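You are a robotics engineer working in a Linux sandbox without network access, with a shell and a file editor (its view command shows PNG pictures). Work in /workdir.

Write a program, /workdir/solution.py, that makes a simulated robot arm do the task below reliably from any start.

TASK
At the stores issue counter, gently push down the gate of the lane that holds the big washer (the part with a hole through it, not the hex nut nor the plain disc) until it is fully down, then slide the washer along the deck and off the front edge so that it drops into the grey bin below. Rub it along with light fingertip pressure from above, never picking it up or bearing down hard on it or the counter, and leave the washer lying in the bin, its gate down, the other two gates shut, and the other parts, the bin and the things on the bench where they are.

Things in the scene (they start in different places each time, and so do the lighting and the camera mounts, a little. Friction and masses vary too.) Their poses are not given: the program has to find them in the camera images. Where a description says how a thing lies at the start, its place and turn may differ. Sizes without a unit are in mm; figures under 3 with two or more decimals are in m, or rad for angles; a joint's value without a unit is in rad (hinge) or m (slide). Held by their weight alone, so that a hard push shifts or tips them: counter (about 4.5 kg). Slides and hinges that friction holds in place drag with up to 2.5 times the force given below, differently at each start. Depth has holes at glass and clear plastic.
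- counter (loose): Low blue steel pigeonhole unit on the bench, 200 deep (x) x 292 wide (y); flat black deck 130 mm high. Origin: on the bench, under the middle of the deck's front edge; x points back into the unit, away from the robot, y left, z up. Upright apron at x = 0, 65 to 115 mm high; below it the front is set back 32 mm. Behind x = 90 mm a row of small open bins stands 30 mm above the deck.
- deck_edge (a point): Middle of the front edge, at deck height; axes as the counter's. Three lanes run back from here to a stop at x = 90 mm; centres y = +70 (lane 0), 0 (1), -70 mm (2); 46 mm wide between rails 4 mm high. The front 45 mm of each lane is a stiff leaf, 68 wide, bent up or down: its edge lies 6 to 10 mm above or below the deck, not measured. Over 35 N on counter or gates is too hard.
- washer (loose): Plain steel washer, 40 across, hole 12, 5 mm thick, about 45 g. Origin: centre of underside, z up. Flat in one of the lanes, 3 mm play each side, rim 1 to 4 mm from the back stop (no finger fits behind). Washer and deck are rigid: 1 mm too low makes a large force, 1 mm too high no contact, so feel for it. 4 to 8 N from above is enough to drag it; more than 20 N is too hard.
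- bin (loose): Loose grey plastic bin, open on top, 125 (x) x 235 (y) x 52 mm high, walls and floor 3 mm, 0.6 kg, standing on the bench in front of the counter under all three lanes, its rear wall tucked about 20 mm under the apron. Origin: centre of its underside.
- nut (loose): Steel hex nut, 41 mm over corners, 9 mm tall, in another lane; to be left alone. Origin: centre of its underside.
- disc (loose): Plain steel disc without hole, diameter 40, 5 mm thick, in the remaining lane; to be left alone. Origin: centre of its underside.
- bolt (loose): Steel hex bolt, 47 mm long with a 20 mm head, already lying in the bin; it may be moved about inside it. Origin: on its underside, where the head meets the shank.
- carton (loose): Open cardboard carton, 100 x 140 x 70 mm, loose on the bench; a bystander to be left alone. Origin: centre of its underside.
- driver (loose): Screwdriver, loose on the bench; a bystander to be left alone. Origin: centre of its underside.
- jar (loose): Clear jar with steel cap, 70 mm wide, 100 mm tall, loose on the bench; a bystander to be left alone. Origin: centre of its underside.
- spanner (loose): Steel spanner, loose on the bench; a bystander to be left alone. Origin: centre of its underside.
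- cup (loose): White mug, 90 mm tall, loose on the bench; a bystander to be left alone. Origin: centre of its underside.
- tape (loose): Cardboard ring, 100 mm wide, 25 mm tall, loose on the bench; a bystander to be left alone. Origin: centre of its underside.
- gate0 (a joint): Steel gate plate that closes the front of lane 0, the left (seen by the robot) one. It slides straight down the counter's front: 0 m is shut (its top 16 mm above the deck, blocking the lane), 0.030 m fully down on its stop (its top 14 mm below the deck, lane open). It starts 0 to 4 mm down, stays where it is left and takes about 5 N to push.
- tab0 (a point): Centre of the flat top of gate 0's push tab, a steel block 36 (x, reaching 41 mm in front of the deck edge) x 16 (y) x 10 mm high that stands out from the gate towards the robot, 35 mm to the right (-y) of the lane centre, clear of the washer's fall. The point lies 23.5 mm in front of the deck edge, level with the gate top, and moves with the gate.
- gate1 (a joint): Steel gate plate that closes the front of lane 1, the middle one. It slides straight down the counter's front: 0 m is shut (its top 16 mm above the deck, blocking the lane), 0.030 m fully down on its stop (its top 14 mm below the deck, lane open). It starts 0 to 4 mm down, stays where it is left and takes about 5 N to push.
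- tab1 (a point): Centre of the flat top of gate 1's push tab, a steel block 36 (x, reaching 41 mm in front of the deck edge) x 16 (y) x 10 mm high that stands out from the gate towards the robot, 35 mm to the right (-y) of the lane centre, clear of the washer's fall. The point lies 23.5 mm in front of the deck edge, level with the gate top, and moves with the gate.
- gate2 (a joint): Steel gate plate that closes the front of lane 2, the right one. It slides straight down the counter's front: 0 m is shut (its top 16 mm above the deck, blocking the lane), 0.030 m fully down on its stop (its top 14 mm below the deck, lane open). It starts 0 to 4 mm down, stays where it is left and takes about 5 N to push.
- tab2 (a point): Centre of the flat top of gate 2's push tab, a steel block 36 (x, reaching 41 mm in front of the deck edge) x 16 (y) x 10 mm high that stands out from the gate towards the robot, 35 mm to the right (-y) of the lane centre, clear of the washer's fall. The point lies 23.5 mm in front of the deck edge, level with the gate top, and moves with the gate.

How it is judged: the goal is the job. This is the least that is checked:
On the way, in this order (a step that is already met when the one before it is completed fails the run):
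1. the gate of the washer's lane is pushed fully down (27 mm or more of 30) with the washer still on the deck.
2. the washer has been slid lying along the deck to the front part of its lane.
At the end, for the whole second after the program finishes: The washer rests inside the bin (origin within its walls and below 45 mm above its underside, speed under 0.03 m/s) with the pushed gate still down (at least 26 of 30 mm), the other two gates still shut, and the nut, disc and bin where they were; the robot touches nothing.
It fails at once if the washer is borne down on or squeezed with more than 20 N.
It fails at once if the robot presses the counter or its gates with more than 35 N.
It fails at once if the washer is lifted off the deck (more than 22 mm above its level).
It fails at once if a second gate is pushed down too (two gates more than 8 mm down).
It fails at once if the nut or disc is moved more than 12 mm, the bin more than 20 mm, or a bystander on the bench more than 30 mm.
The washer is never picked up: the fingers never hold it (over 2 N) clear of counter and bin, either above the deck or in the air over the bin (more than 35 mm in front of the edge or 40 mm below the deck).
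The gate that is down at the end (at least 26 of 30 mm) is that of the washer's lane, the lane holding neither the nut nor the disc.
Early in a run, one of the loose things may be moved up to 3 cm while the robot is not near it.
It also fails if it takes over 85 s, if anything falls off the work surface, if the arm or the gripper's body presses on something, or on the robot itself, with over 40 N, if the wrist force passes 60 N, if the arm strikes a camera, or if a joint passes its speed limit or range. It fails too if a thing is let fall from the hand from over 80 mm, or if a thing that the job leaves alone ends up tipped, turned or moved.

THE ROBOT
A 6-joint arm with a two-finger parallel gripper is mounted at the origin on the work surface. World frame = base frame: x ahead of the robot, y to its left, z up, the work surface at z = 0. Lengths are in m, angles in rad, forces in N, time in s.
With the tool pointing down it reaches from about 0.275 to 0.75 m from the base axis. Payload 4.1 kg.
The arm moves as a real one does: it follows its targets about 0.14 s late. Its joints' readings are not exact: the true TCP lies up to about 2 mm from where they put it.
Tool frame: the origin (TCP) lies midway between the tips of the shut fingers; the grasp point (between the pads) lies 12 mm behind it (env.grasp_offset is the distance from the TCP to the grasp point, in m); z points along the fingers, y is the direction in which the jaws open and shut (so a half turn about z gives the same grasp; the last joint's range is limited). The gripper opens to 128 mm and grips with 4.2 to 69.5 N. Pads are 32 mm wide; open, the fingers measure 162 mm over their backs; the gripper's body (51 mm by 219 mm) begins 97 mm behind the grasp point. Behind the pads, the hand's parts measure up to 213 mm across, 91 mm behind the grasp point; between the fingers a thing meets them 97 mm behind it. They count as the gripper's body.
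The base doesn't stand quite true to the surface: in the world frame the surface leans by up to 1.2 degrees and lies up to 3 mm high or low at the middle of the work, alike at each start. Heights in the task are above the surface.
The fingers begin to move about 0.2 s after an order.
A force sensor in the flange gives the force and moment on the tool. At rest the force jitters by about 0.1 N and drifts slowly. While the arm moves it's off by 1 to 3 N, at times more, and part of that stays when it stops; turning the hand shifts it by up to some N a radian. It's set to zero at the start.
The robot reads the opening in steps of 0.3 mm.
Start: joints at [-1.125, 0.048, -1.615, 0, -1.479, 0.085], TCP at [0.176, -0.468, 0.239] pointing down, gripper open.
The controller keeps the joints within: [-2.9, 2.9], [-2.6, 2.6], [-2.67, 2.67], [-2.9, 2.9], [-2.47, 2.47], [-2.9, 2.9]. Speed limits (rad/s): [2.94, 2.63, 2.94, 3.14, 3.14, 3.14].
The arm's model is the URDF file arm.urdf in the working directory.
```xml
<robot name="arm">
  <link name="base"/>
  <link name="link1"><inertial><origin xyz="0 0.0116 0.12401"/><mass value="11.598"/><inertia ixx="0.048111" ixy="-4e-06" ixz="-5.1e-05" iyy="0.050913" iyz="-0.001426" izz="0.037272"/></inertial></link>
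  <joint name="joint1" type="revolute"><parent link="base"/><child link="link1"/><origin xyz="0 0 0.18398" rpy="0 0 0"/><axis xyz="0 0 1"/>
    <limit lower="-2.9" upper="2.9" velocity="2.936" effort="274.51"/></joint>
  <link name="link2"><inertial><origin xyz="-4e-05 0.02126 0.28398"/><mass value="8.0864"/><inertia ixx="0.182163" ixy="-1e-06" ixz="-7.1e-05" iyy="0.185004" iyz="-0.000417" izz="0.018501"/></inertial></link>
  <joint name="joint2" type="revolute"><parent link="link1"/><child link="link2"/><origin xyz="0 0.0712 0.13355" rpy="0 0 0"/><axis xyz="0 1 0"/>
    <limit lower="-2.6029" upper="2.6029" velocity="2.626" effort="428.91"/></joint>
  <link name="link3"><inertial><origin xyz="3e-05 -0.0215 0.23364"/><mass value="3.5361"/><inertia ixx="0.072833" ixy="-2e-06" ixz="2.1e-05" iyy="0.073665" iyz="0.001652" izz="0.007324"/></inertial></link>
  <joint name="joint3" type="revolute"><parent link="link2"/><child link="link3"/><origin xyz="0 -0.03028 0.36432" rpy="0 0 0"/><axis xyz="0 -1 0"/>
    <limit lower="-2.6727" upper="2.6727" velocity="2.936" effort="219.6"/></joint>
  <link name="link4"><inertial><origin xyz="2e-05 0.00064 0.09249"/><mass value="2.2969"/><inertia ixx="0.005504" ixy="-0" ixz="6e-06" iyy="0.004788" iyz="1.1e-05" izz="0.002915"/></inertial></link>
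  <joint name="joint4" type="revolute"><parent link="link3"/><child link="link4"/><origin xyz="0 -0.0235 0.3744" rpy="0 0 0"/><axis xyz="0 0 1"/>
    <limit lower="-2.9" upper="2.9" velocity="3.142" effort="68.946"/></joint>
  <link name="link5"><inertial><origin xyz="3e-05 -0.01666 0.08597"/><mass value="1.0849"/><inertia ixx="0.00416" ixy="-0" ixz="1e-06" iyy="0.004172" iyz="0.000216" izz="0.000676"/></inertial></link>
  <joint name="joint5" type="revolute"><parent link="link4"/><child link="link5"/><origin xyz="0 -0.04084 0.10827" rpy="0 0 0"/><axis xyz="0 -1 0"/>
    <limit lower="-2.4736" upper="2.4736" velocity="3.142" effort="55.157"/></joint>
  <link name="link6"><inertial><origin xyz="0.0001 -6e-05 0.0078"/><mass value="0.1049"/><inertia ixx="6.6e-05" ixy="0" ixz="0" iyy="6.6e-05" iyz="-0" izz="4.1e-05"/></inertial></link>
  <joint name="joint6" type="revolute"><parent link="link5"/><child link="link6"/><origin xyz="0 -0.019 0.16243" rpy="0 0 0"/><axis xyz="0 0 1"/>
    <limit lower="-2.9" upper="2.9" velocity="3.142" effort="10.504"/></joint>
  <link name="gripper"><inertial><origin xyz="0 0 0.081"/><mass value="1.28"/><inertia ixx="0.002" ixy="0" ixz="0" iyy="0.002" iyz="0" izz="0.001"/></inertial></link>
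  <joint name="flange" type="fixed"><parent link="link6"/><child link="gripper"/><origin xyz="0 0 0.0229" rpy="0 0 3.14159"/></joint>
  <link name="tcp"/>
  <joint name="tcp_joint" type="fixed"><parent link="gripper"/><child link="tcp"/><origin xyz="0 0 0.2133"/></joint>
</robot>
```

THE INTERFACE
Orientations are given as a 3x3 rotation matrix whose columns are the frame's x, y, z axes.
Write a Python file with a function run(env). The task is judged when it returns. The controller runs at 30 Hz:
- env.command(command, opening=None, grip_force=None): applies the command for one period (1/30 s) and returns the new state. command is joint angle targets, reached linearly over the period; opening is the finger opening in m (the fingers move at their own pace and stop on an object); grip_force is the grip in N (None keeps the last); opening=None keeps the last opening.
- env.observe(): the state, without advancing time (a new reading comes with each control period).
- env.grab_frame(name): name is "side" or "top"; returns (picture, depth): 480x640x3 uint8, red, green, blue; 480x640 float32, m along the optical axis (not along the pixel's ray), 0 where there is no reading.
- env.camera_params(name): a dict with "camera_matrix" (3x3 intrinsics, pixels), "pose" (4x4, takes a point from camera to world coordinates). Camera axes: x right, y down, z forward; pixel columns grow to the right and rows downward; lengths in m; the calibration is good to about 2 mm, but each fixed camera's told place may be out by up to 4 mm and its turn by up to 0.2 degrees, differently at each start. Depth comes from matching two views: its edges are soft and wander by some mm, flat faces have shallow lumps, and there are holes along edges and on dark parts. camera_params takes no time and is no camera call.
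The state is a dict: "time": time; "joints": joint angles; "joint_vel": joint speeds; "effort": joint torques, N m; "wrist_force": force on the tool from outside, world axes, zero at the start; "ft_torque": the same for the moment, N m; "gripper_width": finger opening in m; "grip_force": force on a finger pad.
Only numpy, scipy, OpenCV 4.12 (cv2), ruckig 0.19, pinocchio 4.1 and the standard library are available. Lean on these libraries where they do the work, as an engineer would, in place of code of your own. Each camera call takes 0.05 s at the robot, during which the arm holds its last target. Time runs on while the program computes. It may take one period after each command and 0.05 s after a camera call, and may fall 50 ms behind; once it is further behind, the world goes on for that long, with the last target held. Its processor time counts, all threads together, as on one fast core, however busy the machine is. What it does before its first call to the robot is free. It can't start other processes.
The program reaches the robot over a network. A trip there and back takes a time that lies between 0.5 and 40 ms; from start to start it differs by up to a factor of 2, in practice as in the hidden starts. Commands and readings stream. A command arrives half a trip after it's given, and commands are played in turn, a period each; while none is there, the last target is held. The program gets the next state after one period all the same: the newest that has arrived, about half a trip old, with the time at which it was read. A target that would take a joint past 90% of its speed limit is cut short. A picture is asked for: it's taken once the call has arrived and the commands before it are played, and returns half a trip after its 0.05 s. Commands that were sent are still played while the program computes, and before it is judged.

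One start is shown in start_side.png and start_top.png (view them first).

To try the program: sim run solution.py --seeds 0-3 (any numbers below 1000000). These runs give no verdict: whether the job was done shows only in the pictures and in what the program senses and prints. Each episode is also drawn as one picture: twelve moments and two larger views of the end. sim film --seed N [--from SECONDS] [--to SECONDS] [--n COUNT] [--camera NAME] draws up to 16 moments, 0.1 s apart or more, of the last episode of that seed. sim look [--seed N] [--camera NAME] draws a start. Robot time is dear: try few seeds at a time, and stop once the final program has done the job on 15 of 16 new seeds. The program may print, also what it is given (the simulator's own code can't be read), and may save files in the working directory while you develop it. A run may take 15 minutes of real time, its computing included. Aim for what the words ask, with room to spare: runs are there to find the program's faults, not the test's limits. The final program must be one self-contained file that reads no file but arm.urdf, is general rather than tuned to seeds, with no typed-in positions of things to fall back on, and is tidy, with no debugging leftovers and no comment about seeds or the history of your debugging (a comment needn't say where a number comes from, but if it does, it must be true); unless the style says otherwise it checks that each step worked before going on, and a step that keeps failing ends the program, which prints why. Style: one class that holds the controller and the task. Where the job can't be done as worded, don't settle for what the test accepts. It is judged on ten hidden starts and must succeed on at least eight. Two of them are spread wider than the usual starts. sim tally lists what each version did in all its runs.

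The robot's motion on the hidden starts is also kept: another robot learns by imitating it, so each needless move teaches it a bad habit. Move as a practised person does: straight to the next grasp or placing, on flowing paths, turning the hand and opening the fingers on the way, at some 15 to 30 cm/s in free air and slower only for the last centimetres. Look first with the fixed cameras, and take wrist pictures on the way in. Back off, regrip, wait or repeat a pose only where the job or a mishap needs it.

View /workdir/start_side.png

View /workdir/start_top.png

```bash
cd /workdir; ls -la; cat arm.urdf | head -80; sim --help; nproc; python3 -V
```

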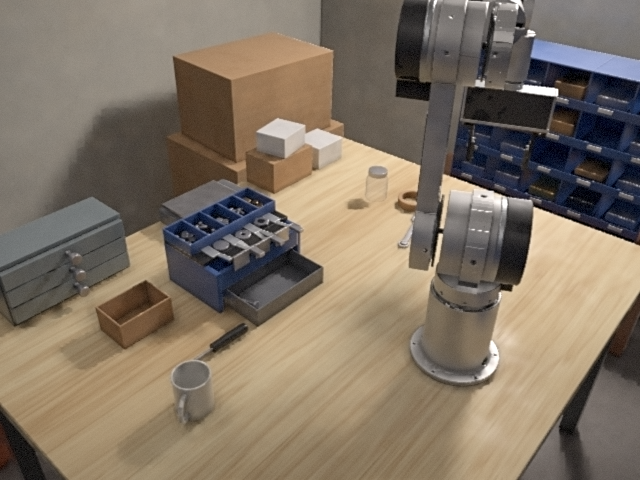

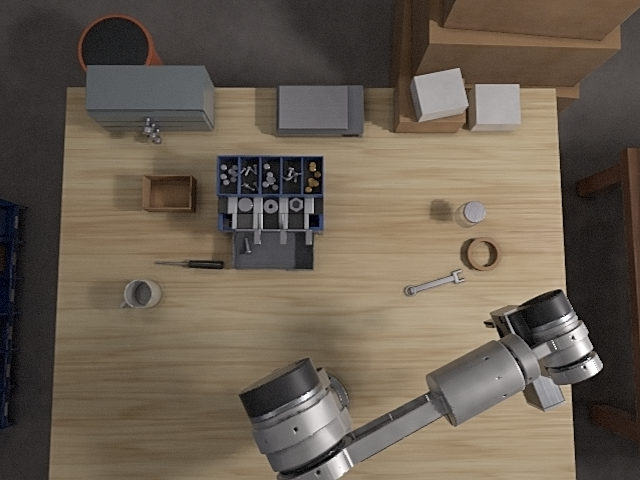

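```text
total 876
drwxr-xr-x  3 agent agent   4096 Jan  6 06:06 .
drwxr-xr-x 23 root  root    4096 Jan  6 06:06 ..
-rw-r--r--  1 agent agent   3057 Jan  1  1970 arm.urdf
drwxr-xr-x  2 agent agent   4096 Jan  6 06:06 pics
-rw-r--r--  1 agent agent 440955 Jan  1  1970 start_side.png
-rw-r--r--  1 agent agent 435228 Jan  1  1970 start_top.png
<robot name="arm">
  <link name="base"/>
  <link name="link1"><inertial><origin xyz="0 0.0116 0.12401"/><mass value="11.598"/><inertia ixx="0.048111" ixy="-4e-06" ixz="-5.1e-05" iyy="0.050913" iyz="-0.001426" izz="0.037272"/></inertial></link>
  <joint name="joint1" type="revolute"><parent link="base"/><child link="link1"/><origin xyz="0 0 0.18398" rpy="0 0 0"/><axis xyz="0 0 1"/>
    <limit lower="-2.9" upper="2.9" velocity="2.936" effort="274.51"/></joint>
  <link name="link2"><inertial><origin xyz="-4e-05 0.02126 0.28398"/><mass value="8.0864"/><inertia ixx="0.182163" ixy="-1e-06" ixz="-7.1e-05" iyy="0.185004" iyz="-0.000417" izz="0.018501"/></inertial></link>
  <joint name="joint2" type="revolute"><parent link="link1"/><child link="link2"/><origin xyz="0 0.0712 0.13355" rpy="0 0 0"/><axis xyz="0 1 0"/>
    <limit lower="-2.6029" upper="2.6029" velocity="2.626" effort="428.91"/></joint>
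  <link name="link3"><inertial><origin xyz="3e-05 -0.0215 0.23364"/><mass value="3.5361"/><inertia ixx="0.072833" ixy="-2e-06" ixz="2.1e-05" iyy="0.073665" iyz="0.001652" izz="0.007324"/></inertial></link>
  <joint name="joint3" type="revolute"><parent link="link2"/><child link="link3"/><origin xyz="0 -0.03028 0.36432" rpy="0 0 0"/><axis xyz="0 -1 0"/>
    <limit lower="-2.6727" upper="2.6727" velocity="2.936" effort="219.6"/></joint>
  <link name="link4"><inertial><origin xyz="2e-05 0.00064 0.09249"/><mass value="2.2969"/><inertia ixx="0.005504" ixy="-0" ixz="6e-06" iyy="0.004788" iyz="1.1e-05" izz="0.002915"/></inertial></link>
  <joint name="joint4" type="revolute"><parent link="link3"/><child link="link4"/><origin xyz="0 -0.0235 0.3744" rpy="0 0 0"/><axis xyz="0 0 1"/>
    <limit lower="-2.9" upper="2.9" velocity="3.142" effort="68.946"/></joint>
  <link name="link5"><inertial><origin xyz="3e-05 -0.01666 0.08597"/><mass value="1.0849"/><inertia ixx="0.00416" ixy="-0" ixz="1e-06" iyy="0.004172" iyz="0.000216" izz="0.000676"/></inertial></link>
  <joint name="joint5" type="revolute"><parent link="link4"/><child link="link5"/><origin xyz="0 -0.04084 0.10827" rpy="0 0 0"/><axis xyz="0 -1 0"/>
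    <limit lower="-2.4736" upper="2.4736" velocity="3.142" effort="55.157"/></joint>
  <link name="link6"><inertial><origin xyz="0.0001 -6e-05 0.0078"/><mass value="0.1049"/><inertia ixx="6.6e-05" ixy="0" ixz="0" iyy="6.6e-05" iyz="-0" izz="4.1e-05"/></inertial></link>
  <joint name="joint6" type="revolute"><parent link="link5"/><child link="link6"/><origin xyz="0 -0.019 0.16243" rpy="0 0 0"/><axis xyz="0 0 1"/>
    <limit lower="-2.9" upper="2.9" velocity="3.142" effort="10.504"/></joint>
  <link name="gripper"><inertial><origin xyz="0 0 0.081"/><mass value="1.28"/><inertia ixx="0.002" ixy="0" ixz="0" iyy="0.002" iyz="0" izz="0.001"/></inertial></link>
  <joint name="flange" type="fixed"><parent link="link6"/><child link="gripper"/><origin xyz="0 0 0.0229" rpy="0 0 3.14159"/></joint>
  <link name="tcp"/>
  <joint name="tcp_joint" type="fixed"><parent link="gripper"/><child link="tcp"/><origin xyz="0 0 0.2133"/></joint>
</robot>usage: sim [-h] {run,look,film,tally} ...

positional arguments:
  {run,look,film,tally}

options:
  -h, --help            show this help message and exit
4
Python 3.13.15
```

```bash
cd /workdir; sim run --help; sim look --help; sim film --help; ls pics; mkdir -p dev data
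cat > dev/cap.py <<'E'
import numpy as np, pickle, time, os
def run(env):
    s=env.observe(); print(s, [a for a in dir(env) if not a.startswith('_')])
    d={}
    for n in ('top','side'):
        d[n]=[env.grab_frame(n) for i in range(3)]
        d[n+'_p']=env.camera_params(n)
    print(d['top_p'],d['side_p'],env.observe()['time'])
    k=len(os.listdir('/workdir/data'))
    pickle.dump(d,open('/workdir/data/c%d_%d.pkl'%(k,os.getpid()),'wb'))
E
sim run dev/cap.py --seeds 0; ls data pics
```

```text
usage: sim run [-h] [--seeds SEEDS] [--film] program

positional arguments:
  program

options:
  -h, --help     show this help message and exit
  --seeds SEEDS
  --film
usage: sim look [-h] [--seed SEED] [--camera CAMERA]

options:
  -h, --help       show this help message and exit
  --seed SEED
  --camera CAMERA
usage: sim film [-h] [--seed SEED] [--from START] [--to STOP] [--n N]
                [--camera CAMERA]

options:
  -h, --help       show this help message and exit
  --seed SEED
  --from START
  --to STOP
  --n N
  --camera CAMERA
seed 0: ran (1.63 s)
  peaks (forces smoothed over 0.04 s; joint_speed as a share of its limit): {'wrist_N': 0.05, 'joint_speed': 0.0}
  printed:
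    {'time': 0.0, 'joints': array([-1.12510398e+00,  4.85676755e-02, -1.61558934e+00,  9.11488633e-05,
           -1.47894527e+00,  8.48732722e-02]), 'joint_vel': array([ 4.15871418e-04, -8.77467997e-05, -9.08753742e-04, -1.57159979e-04,
            1.56221960e-04,  1.41730915e-04]), 'effort': array([-3.35081063e-01, -3.26279848e+01,  3.02995030e+01, -1.46160453e+00,
            4.75248367e-02,  3.46044395e-03]), 'wrist_force': array([0., 0., 0.]), 'ft_torque': array([-3.93136375e-05, -5.53155440e-04,  3.34609478e-04]), 'grip_force': 0.0, 'gripper_width': 0.128372} ['Unreachable', 'camera_params', 'command', 'grab_frame', 'grasp_offset', 'observe']
    {'camera_matrix': array([[557.73576504,   0.        , 322.05844863],
           [  0.        , 557.73576504, 237.66565265],
           [  0.        ,   0.        ,   1.        ]]), 'pose': array([[-0.00589924, -0.99287823,  0.11898748,  0.29595918],
           [-0.99996232,  0.00661494,  0.00562087, -0.03726368],
           [-0.00636794, -0.11894984, -0.99287984,  1.63555765],
           [ 0.        ,  0.        ,  0.        ,  1.        ]])} {'camera_matrix': array([[591.75123329,   0.        , 310.23122803],
           [  0.        , 591.75123329, 235.66734763],
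           [  0.        ,   0.        ,   1.        ]]), 'pose': array([[-0.75201152, -0.36347163,  0.54987912, -0.37367647],
           [-0.65913865,  0.409785  , -0.63056522,  0.95119228],
           [ 0.00386035, -0.83663889, -0.54774124,  0.95385408],
           [ 0.        ,  0.        ,  0.        ,  1.        ]])} 0.3333
1 run
data:
c0_913.pkl

pics:
```

```bash
cd /workdir; cat > dev/v.py <<'E'
import pickle,sys,cv2,numpy as np
d=pickle.load(open(sys.argv[1],'rb'))
out=[]
for n,(x0,y0,w,h) in (('top',(200,140,140,140)),('side',(170,180,160,160))):
    im,dp=d[n][0]
    P=d[n+'_p'];K=P['camera_matrix'];T=P['pose']
    v,u=np.mgrid[:480,:640]
    X=np.stack([(u-K[0,2])/K[0,0]*dp,(v-K[1,2])/K[1,1]*dp,dp],-1)@T[:3,:3].T+T[:3,3]
    z=np.clip(X[...,2]/0.17*255,0,255).astype(np.uint8);c=cv2.applyColorMap(z,cv2.COLORMAP_TURBO);c[dp==0]=0
    a=cv2.resize(im[y0:y0+h,x0:x0+w,::-1],(700,700),interpolation=cv2.INTER_CUBIC)
    b=cv2.resize(c[y0:y0+h,x0:x0+w],(700,700),interpolation=cv2.INTER_NEAREST)
    out.append(np.hstack([a,b]))
    print(np.abs(d[n][0][0].astype(float)-d[n][1][0]).mean(), np.median(np.abs(d[n][0][1]-d[n][1][1])))
cv2.imwrite('dev/v.png',np.vstack(out))
E
python3 dev/v.py data/c0*; for s in 1 2 3; do sim look --seed $s; done; ls pics
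```

View /workdir/dev/v.png

```text
2.284765625 0.0048552454
2.303364800347222 0.0045379996
picture: /workdir/pics/look_1.png
picture: /workdir/pics/look_2.png
picture: /workdir/pics/look_3.png
look_1.png
look_2.png
look_3.png
```

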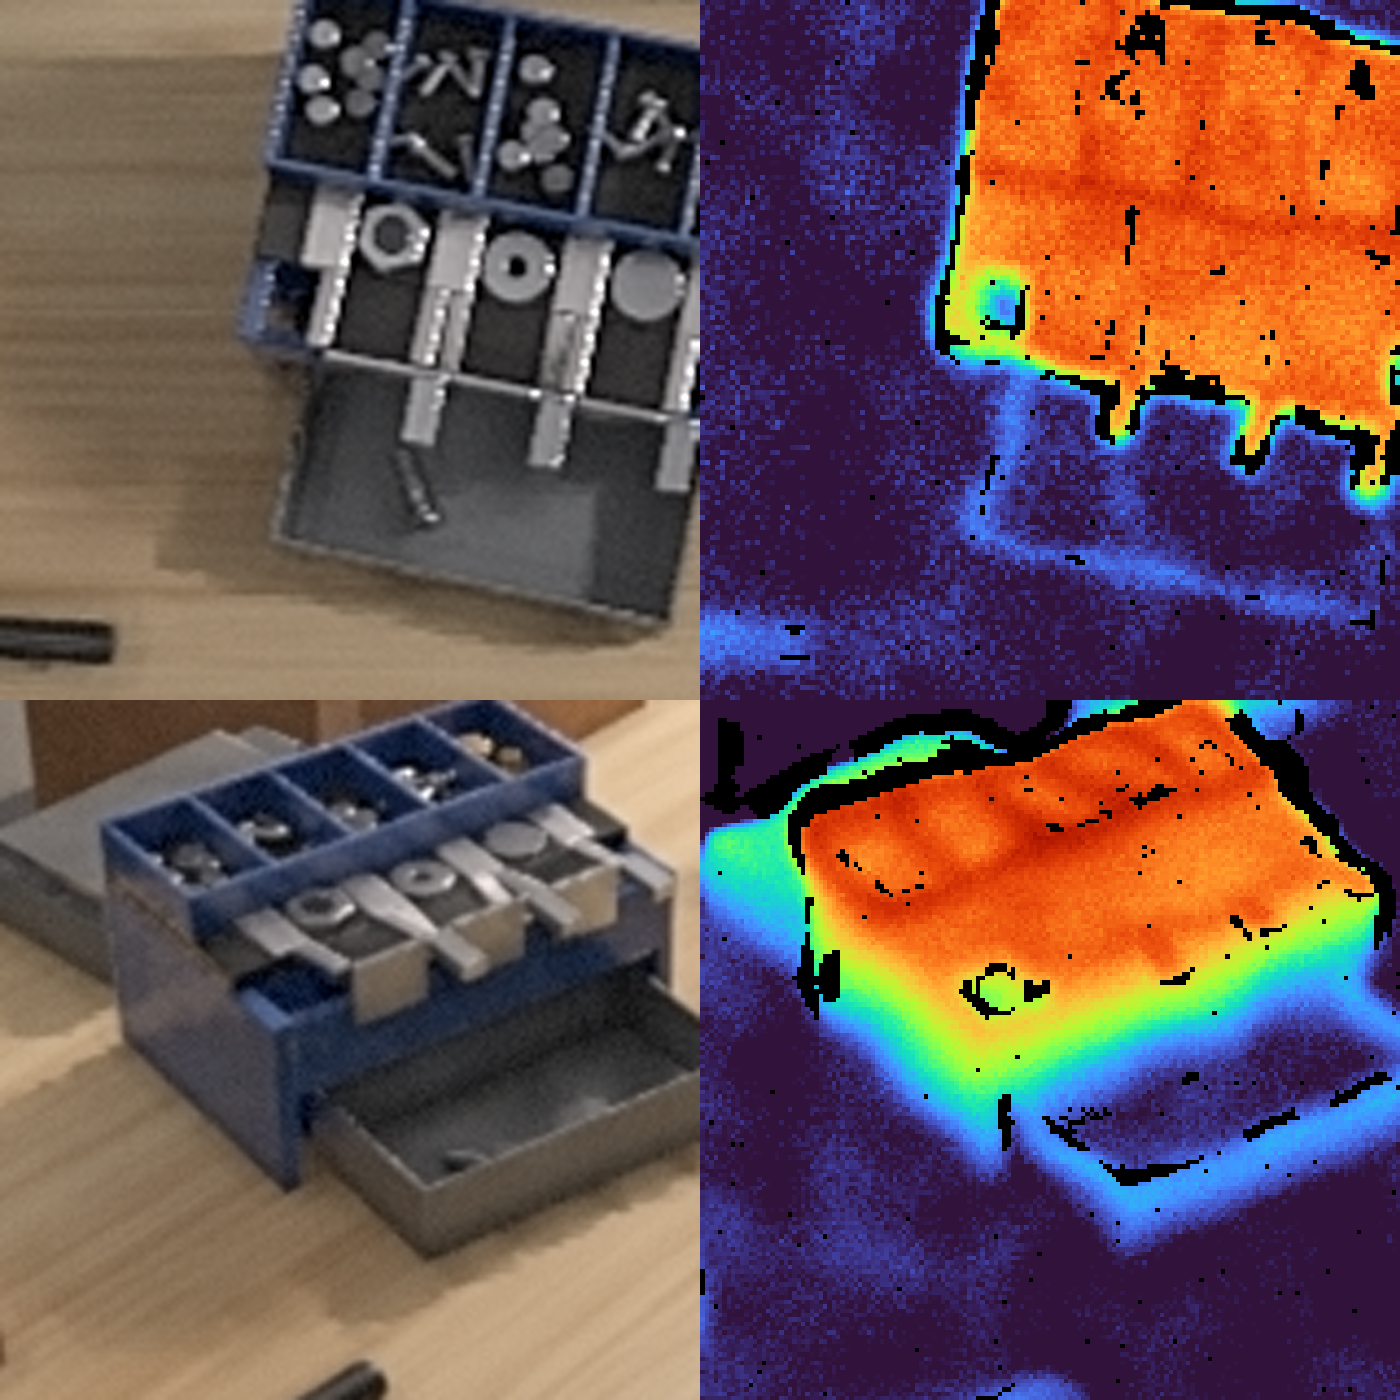

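View /workdir/pics/look_1.png

View /workdir/pics/look_2.png

View /workdir/pics/look_3.png

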